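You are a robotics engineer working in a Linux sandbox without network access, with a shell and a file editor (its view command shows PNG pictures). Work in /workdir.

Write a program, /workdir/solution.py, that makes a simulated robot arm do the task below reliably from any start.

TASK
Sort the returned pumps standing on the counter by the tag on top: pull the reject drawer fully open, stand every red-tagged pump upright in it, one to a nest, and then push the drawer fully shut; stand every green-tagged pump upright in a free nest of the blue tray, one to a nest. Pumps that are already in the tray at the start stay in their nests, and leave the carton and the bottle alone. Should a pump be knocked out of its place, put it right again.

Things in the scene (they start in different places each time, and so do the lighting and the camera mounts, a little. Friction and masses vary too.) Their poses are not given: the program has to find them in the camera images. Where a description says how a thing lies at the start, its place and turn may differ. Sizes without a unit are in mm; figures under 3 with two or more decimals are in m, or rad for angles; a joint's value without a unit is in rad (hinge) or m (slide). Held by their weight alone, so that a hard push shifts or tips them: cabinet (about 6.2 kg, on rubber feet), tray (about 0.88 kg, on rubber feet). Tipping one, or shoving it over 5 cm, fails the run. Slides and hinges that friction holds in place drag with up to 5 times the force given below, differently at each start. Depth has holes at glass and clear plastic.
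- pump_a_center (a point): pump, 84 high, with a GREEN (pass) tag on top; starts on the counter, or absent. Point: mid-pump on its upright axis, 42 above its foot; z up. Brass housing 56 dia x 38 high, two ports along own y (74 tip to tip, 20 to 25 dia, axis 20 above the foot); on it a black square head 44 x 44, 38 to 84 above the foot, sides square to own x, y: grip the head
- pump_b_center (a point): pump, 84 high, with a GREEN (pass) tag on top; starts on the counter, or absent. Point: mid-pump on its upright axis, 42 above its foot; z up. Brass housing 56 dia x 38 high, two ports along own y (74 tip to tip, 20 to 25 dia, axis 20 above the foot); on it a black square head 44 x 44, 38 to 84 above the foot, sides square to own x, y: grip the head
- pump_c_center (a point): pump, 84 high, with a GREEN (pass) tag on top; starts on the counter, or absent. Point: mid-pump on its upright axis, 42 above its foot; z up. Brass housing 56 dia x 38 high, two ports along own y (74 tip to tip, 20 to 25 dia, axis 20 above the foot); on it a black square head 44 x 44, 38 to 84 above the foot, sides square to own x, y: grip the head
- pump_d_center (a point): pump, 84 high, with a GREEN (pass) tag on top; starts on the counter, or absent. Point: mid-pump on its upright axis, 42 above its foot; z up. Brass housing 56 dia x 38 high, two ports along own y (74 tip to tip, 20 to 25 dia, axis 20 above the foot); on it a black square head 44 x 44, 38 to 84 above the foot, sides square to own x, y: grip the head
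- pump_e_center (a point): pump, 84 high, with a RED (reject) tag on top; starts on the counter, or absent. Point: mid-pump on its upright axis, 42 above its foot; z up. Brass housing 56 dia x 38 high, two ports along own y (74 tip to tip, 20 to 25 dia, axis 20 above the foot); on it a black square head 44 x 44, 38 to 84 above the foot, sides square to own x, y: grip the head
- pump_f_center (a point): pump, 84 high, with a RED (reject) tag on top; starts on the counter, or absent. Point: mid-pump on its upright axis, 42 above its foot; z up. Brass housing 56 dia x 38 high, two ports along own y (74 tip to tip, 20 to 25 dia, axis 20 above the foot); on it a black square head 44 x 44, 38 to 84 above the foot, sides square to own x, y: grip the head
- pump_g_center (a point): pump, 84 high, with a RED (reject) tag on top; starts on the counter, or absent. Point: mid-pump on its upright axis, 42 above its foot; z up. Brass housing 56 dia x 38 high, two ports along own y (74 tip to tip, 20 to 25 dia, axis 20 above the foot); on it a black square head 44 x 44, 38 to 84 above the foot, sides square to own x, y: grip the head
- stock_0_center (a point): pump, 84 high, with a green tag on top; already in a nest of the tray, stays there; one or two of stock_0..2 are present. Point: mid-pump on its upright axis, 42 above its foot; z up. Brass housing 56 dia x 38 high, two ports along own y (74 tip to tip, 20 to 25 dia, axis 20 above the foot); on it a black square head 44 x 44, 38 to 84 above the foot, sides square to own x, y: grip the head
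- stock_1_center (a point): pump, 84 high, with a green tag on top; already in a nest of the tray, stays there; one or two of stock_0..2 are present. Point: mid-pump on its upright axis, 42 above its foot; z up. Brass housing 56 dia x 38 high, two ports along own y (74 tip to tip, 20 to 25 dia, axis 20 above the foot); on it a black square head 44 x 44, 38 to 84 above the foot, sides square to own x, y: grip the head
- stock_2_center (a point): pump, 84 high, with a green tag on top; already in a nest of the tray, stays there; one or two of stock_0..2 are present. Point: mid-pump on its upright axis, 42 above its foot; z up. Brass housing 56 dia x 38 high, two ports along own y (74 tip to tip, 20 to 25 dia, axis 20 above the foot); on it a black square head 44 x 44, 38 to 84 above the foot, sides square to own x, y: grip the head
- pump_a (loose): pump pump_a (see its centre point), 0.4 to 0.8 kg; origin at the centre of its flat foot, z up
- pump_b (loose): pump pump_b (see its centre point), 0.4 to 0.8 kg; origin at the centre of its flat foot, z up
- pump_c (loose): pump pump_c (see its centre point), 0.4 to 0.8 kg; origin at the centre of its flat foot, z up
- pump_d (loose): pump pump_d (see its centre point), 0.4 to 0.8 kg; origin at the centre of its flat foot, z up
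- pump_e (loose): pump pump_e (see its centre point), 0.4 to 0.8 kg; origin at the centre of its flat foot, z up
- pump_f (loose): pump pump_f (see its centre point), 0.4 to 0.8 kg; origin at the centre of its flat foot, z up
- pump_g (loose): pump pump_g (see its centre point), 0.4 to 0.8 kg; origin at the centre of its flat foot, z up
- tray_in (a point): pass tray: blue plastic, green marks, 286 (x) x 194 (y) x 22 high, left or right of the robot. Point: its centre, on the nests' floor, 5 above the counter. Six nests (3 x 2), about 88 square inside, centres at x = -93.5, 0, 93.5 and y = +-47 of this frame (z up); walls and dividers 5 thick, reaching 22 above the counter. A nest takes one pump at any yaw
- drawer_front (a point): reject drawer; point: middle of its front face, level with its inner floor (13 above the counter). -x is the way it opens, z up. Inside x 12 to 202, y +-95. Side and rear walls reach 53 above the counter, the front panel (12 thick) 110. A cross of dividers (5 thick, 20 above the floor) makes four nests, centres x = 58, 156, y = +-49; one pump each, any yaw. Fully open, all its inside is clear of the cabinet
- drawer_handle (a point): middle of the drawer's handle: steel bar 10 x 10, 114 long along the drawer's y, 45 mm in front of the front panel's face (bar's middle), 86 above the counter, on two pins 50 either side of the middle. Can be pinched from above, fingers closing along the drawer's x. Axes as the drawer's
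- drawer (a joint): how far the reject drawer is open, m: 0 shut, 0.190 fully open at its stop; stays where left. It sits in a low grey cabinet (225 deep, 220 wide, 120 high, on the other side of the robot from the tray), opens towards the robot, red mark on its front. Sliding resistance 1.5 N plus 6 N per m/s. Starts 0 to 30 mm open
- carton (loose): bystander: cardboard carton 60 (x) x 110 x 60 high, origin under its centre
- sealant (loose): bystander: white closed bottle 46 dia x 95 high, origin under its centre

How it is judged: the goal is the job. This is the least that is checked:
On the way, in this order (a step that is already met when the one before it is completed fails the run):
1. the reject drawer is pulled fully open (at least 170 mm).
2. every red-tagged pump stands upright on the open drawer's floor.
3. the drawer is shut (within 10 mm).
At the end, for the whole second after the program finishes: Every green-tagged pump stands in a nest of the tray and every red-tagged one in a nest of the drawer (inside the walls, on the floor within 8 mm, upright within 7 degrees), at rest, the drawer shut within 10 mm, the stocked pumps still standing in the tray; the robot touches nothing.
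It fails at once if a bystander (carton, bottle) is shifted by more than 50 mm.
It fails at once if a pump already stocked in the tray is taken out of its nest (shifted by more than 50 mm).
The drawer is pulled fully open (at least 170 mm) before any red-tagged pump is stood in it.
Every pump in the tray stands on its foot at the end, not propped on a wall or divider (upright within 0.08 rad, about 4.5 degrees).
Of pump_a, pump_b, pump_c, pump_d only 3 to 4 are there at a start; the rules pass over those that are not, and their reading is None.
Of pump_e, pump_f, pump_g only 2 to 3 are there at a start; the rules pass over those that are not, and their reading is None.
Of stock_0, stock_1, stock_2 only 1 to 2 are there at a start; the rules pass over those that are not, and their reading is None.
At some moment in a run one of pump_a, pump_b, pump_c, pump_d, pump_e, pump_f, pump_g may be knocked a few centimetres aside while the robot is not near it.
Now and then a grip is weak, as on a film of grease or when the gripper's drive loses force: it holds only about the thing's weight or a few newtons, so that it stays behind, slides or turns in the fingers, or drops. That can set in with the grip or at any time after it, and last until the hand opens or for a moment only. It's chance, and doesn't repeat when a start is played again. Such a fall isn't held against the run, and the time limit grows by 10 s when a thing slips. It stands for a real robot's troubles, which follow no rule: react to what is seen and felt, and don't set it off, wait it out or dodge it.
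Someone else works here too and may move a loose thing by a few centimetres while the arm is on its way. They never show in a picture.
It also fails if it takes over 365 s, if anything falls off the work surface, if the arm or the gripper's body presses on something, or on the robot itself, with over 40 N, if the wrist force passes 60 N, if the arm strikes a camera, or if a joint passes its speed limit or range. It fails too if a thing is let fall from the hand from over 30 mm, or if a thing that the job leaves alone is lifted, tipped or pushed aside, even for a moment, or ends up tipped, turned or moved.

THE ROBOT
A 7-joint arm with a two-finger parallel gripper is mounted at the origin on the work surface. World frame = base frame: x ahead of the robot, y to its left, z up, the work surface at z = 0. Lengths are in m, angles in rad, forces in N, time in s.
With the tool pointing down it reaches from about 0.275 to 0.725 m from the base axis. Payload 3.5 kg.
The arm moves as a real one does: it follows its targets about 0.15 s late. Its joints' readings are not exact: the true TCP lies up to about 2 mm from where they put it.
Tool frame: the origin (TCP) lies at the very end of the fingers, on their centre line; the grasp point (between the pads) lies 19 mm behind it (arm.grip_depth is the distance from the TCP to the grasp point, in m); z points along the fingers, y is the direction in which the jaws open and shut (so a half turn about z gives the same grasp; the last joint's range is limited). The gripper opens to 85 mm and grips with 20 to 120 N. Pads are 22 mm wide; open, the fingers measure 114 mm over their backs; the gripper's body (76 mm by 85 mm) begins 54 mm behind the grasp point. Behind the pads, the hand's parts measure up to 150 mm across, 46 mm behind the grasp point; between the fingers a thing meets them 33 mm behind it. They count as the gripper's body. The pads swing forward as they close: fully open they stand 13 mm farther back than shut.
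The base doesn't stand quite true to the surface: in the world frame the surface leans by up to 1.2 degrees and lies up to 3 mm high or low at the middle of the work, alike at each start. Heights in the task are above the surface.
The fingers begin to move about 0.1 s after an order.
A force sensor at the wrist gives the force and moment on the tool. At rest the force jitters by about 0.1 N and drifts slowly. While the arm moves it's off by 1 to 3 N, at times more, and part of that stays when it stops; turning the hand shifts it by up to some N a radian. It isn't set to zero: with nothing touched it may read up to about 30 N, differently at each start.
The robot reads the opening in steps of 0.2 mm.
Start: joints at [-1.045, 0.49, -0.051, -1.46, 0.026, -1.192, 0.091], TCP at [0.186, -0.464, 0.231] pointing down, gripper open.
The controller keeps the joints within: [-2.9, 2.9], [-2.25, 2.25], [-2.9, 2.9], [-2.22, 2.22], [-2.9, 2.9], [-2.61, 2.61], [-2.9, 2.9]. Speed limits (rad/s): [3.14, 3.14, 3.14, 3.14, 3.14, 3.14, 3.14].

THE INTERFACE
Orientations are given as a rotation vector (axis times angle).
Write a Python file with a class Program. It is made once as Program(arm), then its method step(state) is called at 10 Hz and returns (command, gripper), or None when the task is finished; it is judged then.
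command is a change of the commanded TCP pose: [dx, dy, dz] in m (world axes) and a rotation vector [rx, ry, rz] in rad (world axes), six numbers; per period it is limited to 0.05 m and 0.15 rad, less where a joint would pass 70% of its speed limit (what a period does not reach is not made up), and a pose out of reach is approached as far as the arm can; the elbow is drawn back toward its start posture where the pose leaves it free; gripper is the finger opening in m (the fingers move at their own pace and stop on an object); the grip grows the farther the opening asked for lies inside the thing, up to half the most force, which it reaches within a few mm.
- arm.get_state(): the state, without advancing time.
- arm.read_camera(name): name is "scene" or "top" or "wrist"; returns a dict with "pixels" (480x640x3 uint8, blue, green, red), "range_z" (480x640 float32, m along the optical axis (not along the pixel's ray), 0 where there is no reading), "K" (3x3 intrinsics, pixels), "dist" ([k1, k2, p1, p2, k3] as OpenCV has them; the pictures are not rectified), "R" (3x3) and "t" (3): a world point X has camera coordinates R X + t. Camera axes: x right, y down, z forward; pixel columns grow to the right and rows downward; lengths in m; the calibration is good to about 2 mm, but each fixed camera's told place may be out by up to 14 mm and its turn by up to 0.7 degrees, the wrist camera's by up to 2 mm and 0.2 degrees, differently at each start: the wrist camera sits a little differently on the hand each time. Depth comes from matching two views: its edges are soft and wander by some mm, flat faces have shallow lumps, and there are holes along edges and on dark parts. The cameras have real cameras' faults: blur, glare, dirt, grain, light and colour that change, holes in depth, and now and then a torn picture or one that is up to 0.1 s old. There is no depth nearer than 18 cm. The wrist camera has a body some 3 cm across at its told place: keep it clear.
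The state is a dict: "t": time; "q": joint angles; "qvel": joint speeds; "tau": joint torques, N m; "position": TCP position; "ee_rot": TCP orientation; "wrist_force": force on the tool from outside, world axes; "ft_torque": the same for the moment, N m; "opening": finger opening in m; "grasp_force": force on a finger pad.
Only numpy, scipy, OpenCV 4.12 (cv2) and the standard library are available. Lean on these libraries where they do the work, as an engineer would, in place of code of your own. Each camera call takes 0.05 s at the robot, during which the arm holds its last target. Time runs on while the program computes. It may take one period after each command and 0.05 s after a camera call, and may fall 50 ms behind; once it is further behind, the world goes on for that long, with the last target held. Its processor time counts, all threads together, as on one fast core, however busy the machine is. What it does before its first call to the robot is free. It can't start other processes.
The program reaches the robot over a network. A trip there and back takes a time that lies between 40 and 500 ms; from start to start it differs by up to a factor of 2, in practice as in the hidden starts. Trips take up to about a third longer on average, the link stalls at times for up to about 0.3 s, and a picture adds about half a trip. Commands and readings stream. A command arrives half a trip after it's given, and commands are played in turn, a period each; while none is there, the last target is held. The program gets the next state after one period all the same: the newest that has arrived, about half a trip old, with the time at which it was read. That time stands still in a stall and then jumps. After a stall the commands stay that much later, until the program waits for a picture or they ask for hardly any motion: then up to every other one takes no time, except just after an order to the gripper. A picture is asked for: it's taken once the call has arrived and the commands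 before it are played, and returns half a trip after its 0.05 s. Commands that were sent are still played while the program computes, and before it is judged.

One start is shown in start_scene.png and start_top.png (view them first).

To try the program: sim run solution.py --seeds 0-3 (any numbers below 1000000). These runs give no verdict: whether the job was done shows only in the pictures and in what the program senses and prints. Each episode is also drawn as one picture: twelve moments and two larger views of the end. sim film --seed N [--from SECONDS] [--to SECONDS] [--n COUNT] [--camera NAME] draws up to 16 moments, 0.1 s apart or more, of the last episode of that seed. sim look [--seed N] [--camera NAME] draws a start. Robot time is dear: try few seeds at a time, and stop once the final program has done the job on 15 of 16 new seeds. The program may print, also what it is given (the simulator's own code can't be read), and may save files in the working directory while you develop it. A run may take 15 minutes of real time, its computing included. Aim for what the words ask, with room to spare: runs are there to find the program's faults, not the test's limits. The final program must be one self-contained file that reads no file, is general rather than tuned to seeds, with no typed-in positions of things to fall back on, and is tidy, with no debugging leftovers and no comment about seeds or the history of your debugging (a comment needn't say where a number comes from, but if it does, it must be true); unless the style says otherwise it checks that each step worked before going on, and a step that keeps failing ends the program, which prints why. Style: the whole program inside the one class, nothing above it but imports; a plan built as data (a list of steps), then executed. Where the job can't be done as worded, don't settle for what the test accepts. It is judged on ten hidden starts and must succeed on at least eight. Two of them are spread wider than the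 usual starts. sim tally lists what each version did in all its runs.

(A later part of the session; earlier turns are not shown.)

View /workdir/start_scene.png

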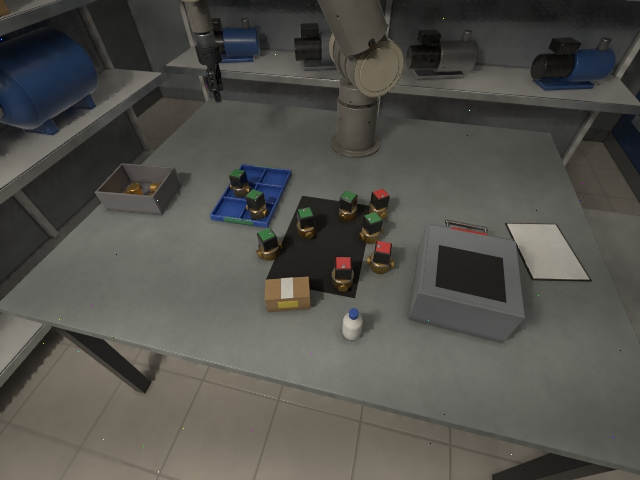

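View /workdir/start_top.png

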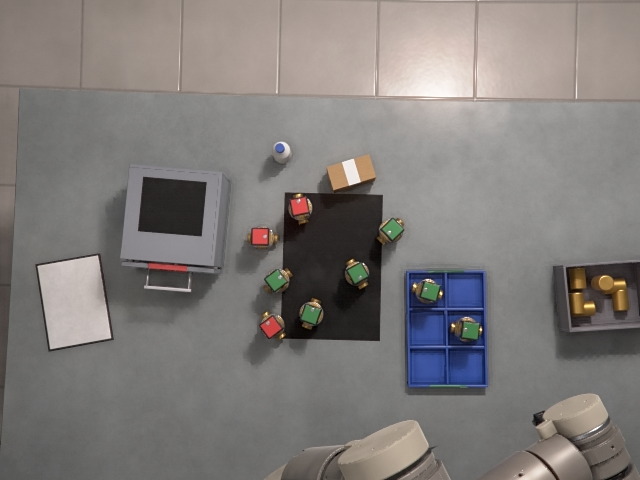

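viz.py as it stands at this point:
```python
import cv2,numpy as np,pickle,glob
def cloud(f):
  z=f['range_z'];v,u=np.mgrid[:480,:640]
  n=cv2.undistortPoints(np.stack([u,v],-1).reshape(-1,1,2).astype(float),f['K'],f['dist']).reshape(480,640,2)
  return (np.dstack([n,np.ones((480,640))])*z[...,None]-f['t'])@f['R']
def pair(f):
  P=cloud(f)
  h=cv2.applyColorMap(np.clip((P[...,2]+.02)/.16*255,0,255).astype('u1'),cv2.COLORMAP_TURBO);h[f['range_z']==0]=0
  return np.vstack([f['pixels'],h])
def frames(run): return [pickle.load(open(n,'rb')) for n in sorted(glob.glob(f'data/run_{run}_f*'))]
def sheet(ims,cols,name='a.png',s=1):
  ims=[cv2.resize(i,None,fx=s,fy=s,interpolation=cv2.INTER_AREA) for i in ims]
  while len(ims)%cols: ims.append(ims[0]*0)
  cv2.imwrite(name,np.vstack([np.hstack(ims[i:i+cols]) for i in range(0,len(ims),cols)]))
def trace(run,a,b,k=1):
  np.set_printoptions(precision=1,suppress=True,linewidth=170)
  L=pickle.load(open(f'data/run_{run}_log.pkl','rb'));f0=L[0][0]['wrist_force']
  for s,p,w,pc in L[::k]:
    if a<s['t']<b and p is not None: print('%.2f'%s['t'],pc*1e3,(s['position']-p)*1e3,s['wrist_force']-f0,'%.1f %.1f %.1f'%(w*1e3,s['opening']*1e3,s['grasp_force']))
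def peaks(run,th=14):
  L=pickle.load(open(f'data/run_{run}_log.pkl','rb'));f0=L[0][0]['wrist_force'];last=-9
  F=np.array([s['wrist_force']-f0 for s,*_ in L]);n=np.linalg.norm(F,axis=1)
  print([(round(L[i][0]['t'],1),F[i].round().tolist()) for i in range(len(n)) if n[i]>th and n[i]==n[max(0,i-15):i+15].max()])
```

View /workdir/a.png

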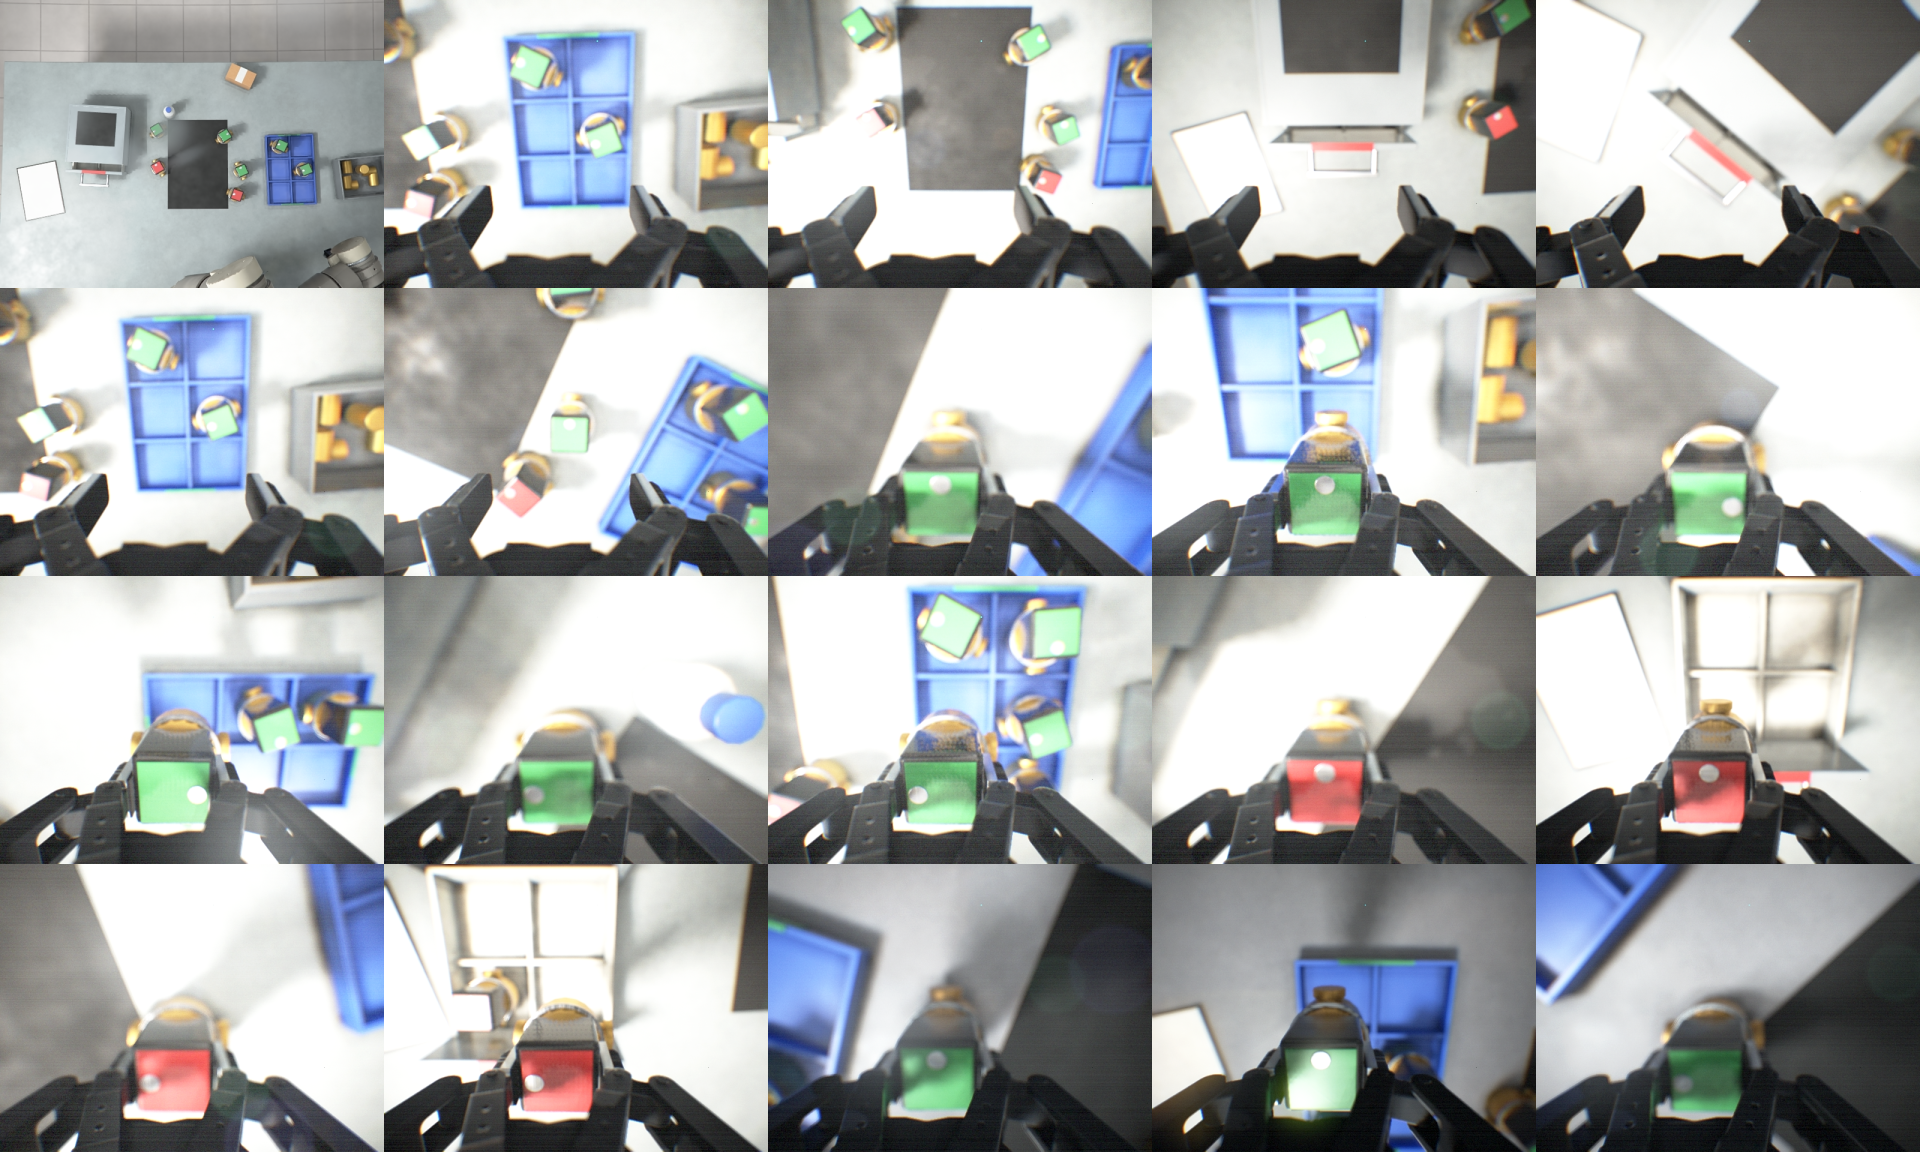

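```bash
cd /workdir; cat > kin.py <<'E'
from viz import *
from scipy.spatial.transform import Rotation as Ro
np.set_printoptions(precision=4,suppress=True,linewidth=170)
S=[s for n in glob.glob('data/run*log.pkl') for s,*_ in pickle.load(open(n,'rb'))][::5]
Q=np.array([s['q'] for s in S]);X=np.array([s['position'] for s in S])
sg=(1,1,1,-1,1,-1,1);R=Ro.identity(len(Q));A=[]
for i,ax in enumerate('zyzyzyz'):
    R=R*Ro.from_euler(ax,Q[:,i:i+1]*sg[i]); A.append(R.as_matrix().reshape(-1,3))
A=np.hstack(A);w=np.linalg.lstsq(A,X.ravel(),rcond=1e-7)[0];print(w.reshape(7,3),abs(A@w-X.ravel()).max())
print(Q.min(0),Q.max(0))
L=pickle.load(open('data/run_248568_log.pkl','rb'))
for s,p,w,pc in L[::3]:
    if 39<s['t']<50: print('%.1f'%s['t'],pc,np.hypot(*pc[:2]).round(3),s['position']-p,s['q'].round(2),abs(s['qvel']).max().round(2))
E
python3 kin.py
```

```text
[[-0.      0.0597  0.3447]
 [ 0.      0.0597  0.2083]
 [-0.     -0.0497  0.2083]
 [-0.     -0.0497  0.1656]
 [ 0.     -0.038   0.1656]
 [ 0.     -0.038   0.1805]
 [-0.     -0.      0.1805]] 9.992007221626409e-16
[-1.0447  0.3986 -0.3428 -1.857  -1.1398 -1.8653 -0.717 ] [ 1.0692  1.194   1.3519 -0.3956  0.2565 -0.6308  1.2647]
39.1 [ 0.6127 -0.1708  0.167 ] 0.636 [ 0.0473  0.0578 -0.0011] [-0.17  0.89  0.23 -0.89 -0.19 -1.38 -0.54] 0.14
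39.4 [ 0.559 -0.236  0.167] 0.607 [ 0.0724  0.088  -0.0012] [-0.2   0.84  0.15 -0.98 -0.13 -1.33 -0.44] 0.45
39.7 [ 0.5121 -0.293   0.167 ] 0.59 [ 0.0696  0.0841 -0.0004] [-0.27  0.79  0.05 -1.1  -0.04 -1.25 -0.29] 0.54
40.0 [ 0.4919 -0.3175  0.167 ] 0.585 [0.039  0.047  0.0003] [-0.35  0.76 -0.04 -1.17  0.02 -1.21 -0.14] 0.45
40.3 [ 0.5072 -0.3301  0.167 ] 0.605 [-0.0119  0.0167  0.0006] [-0.42  0.76 -0.08 -1.2   0.05 -1.19 -0.03] 0.18
40.6 [ 0.5429 -0.3596  0.167 ] 0.651 [-0.0447  0.0381  0.0011] [-0.43  0.77 -0.07 -1.17  0.05 -1.21  0.04] 0.49
40.9 [ 0.5837 -0.3932  0.167 ] 0.704 [-0.0609  0.0517  0.0005] [-0.46  0.84 -0.05 -1.02  0.03 -1.28  0.24] 0.96
41.2 [ 0.6143 -0.4185  0.167 ] 0.743 [-0.0493  0.0427 -0.0002] [-0.5   0.99  0.01 -0.72 -0.02 -1.44  0.58] 1.2
41.5 [ 0.6215 -0.4244  0.167 ] 0.753 [-0.0187  0.0187 -0.0036] [-0.56  1.15  0.31 -0.31 -0.3  -1.7   0.88] 2.02
41.8 [ 0.6215 -0.4244  0.167 ] 0.753 [-0.009   0.0101 -0.009 ] [-0.68  1.13  0.83 -0.35 -0.75 -1.78  1.04] 0.75
42.1 [ 0.6215 -0.4244  0.167 ] 0.753 [-0.0098  0.0071 -0.0064] [-0.73  1.09  0.9  -0.46 -0.79 -1.76  1.09] 0.24
42.4 [ 0.6215 -0.4244  0.167 ] 0.753 [-0.0089  0.0076 -0.0049] [-0.75  1.08  0.93 -0.5  -0.8  -1.74  1.11] 0.1
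42.7 [ 0.6215 -0.4244  0.167 ] 0.753 [-0.0089  0.0076 -0.0046] [-0.76  1.07  0.94 -0.52 -0.81 -1.74  1.12] 0.04
43.0 [ 0.6215 -0.4244  0.167 ] 0.753 [-0.0088  0.0076 -0.0045] [-0.76  1.07  0.95 -0.53 -0.81 -1.74  1.12] 0.02
43.3 [ 0.6215 -0.4244  0.167 ] 0.753 [-0.0088  0.0076 -0.0045] [-0.77  1.07  0.95 -0.53 -0.81 -1.74  1.13] 0.01
43.6 [ 0.6215 -0.4244  0.167 ] 0.753 [-0.0022  0.002   0.0012] [-0.78  1.09  1.09 -0.47 -0.96 -1.8   1.16] 1.08
43.9 [ 0.6215 -0.4244  0.167 ] 0.753 [-0.0008 -0.0007 -0.0008] [-0.83  1.1   1.23 -0.52 -1.06 -1.82  1.22] 0.21
44.2 [ 0.6215 -0.4244  0.164 ] 0.753 [-0.      0.0001  0.0031] [-0.84  1.1   1.25 -0.55 -1.06 -1.82  1.23] 0.02
44.8 [ 0.6215 -0.4244  0.1303] 0.753 [0.0011 0.0003 0.0358] [-0.84  1.1   1.24 -0.55 -1.06 -1.81  1.24] 0.19
45.1 [ 0.6215 -0.4244  0.0901] 0.753 [-0.0002 -0.0016  0.0504] [-0.84  1.09  1.11 -0.62 -0.95 -1.72  1.26] 0.51
45.4 [ 0.6215 -0.4244  0.0783] 0.753 [-0.0003 -0.0015  0.0266] [-0.83  1.11  1.   -0.68 -0.86 -1.61  1.27] 0.37
45.7 [ 0.6215 -0.4244  0.0702] 0.753 [-0.0005  0.0007  0.0092] [-0.8   1.13  0.91 -0.68 -0.8  -1.55  1.26] 0.17
46.0 [ 0.6215 -0.4244  0.0594] 0.753 [0.0003 0.0003 0.0141] [-0.78  1.14  0.86 -0.66 -0.77 -1.54  1.24] 0.16
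46.3 [ 0.6215 -0.4244  0.054 ] 0.753 [0.     0.0003 0.0078] [-0.76  1.16  0.81 -0.64 -0.74 -1.52  1.23] 0.14
46.6 [ 0.6215 -0.4244  0.054 ] 0.753 [-0.0001  0.0002  0.0006] [-0.75  1.17  0.78 -0.63 -0.71 -1.5   1.22] 0.1
46.9 [ 0.6215 -0.4244  0.0528] 0.753 [ 0.0004 -0.      0.0014] [-0.74  1.18  0.76 -0.61 -0.7  -1.5   1.21] 0.07
47.2 [ 0.6215 -0.4244  0.0516] 0.753 [0.0003 0.     0.0015] [-0.73  1.18  0.74 -0.59 -0.68 -1.5   1.2 ] 0.06
47.5 [ 0.6215 -0.4244  0.0528] 0.753 [ 0.0003 -0.0001 -0.0003] [-0.72  1.19  0.72 -0.58 -0.67 -1.5   1.2 ] 0.05
47.8 [ 0.6215 -0.4244  0.0528] 0.753 [ 0.0002 -0.0002 -0.0003] [-0.71  1.19  0.71 -0.57 -0.66 -1.5   1.19] 0.04
48.1 [ 0.6215 -0.4244  0.0858] 0.753 [-0.0001 -0.0003 -0.0329] [-0.71  1.19  0.7  -0.56 -0.65 -1.51  1.19] 0.03
48.4 [ 0.6215 -0.4244  0.147 ] 0.753 [-0.0019 -0.     -0.0783] [-0.71  1.18  0.72 -0.53 -0.66 -1.55  1.18] 0.36
48.7 [ 0.6215 -0.4244  0.18  ] 0.753 [ 0.001   0.0011 -0.0528] [-0.72  1.15  0.92 -0.42 -0.83 -1.72  1.16] 1.24
49.0 [ 0.6157 -0.4217  0.1843] 0.746 [ 0.0063 -0.0022 -0.0104] [-0.83  1.11  1.3  -0.48 -1.13 -1.86  1.2 ] 0.85
49.3 [ 0.601  -0.4148  0.1951] 0.73 [ 0.0176 -0.0082 -0.013 ] [-0.88  1.08  1.31 -0.59 -1.09 -1.84  1.21] 0.57
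49.6 [ 0.5812 -0.4055  0.2098] 0.709 [ 0.0256 -0.0123 -0.0172] [-0.9   1.    1.16 -0.73 -0.91 -1.76  1.06] 0.71
49.9 [ 0.5601 -0.3956  0.2254] 0.686 [ 0.0289 -0.0138 -0.019 ] [-0.93  0.9   1.06 -0.86 -0.77 -1.68  0.8 ] 1.02
```

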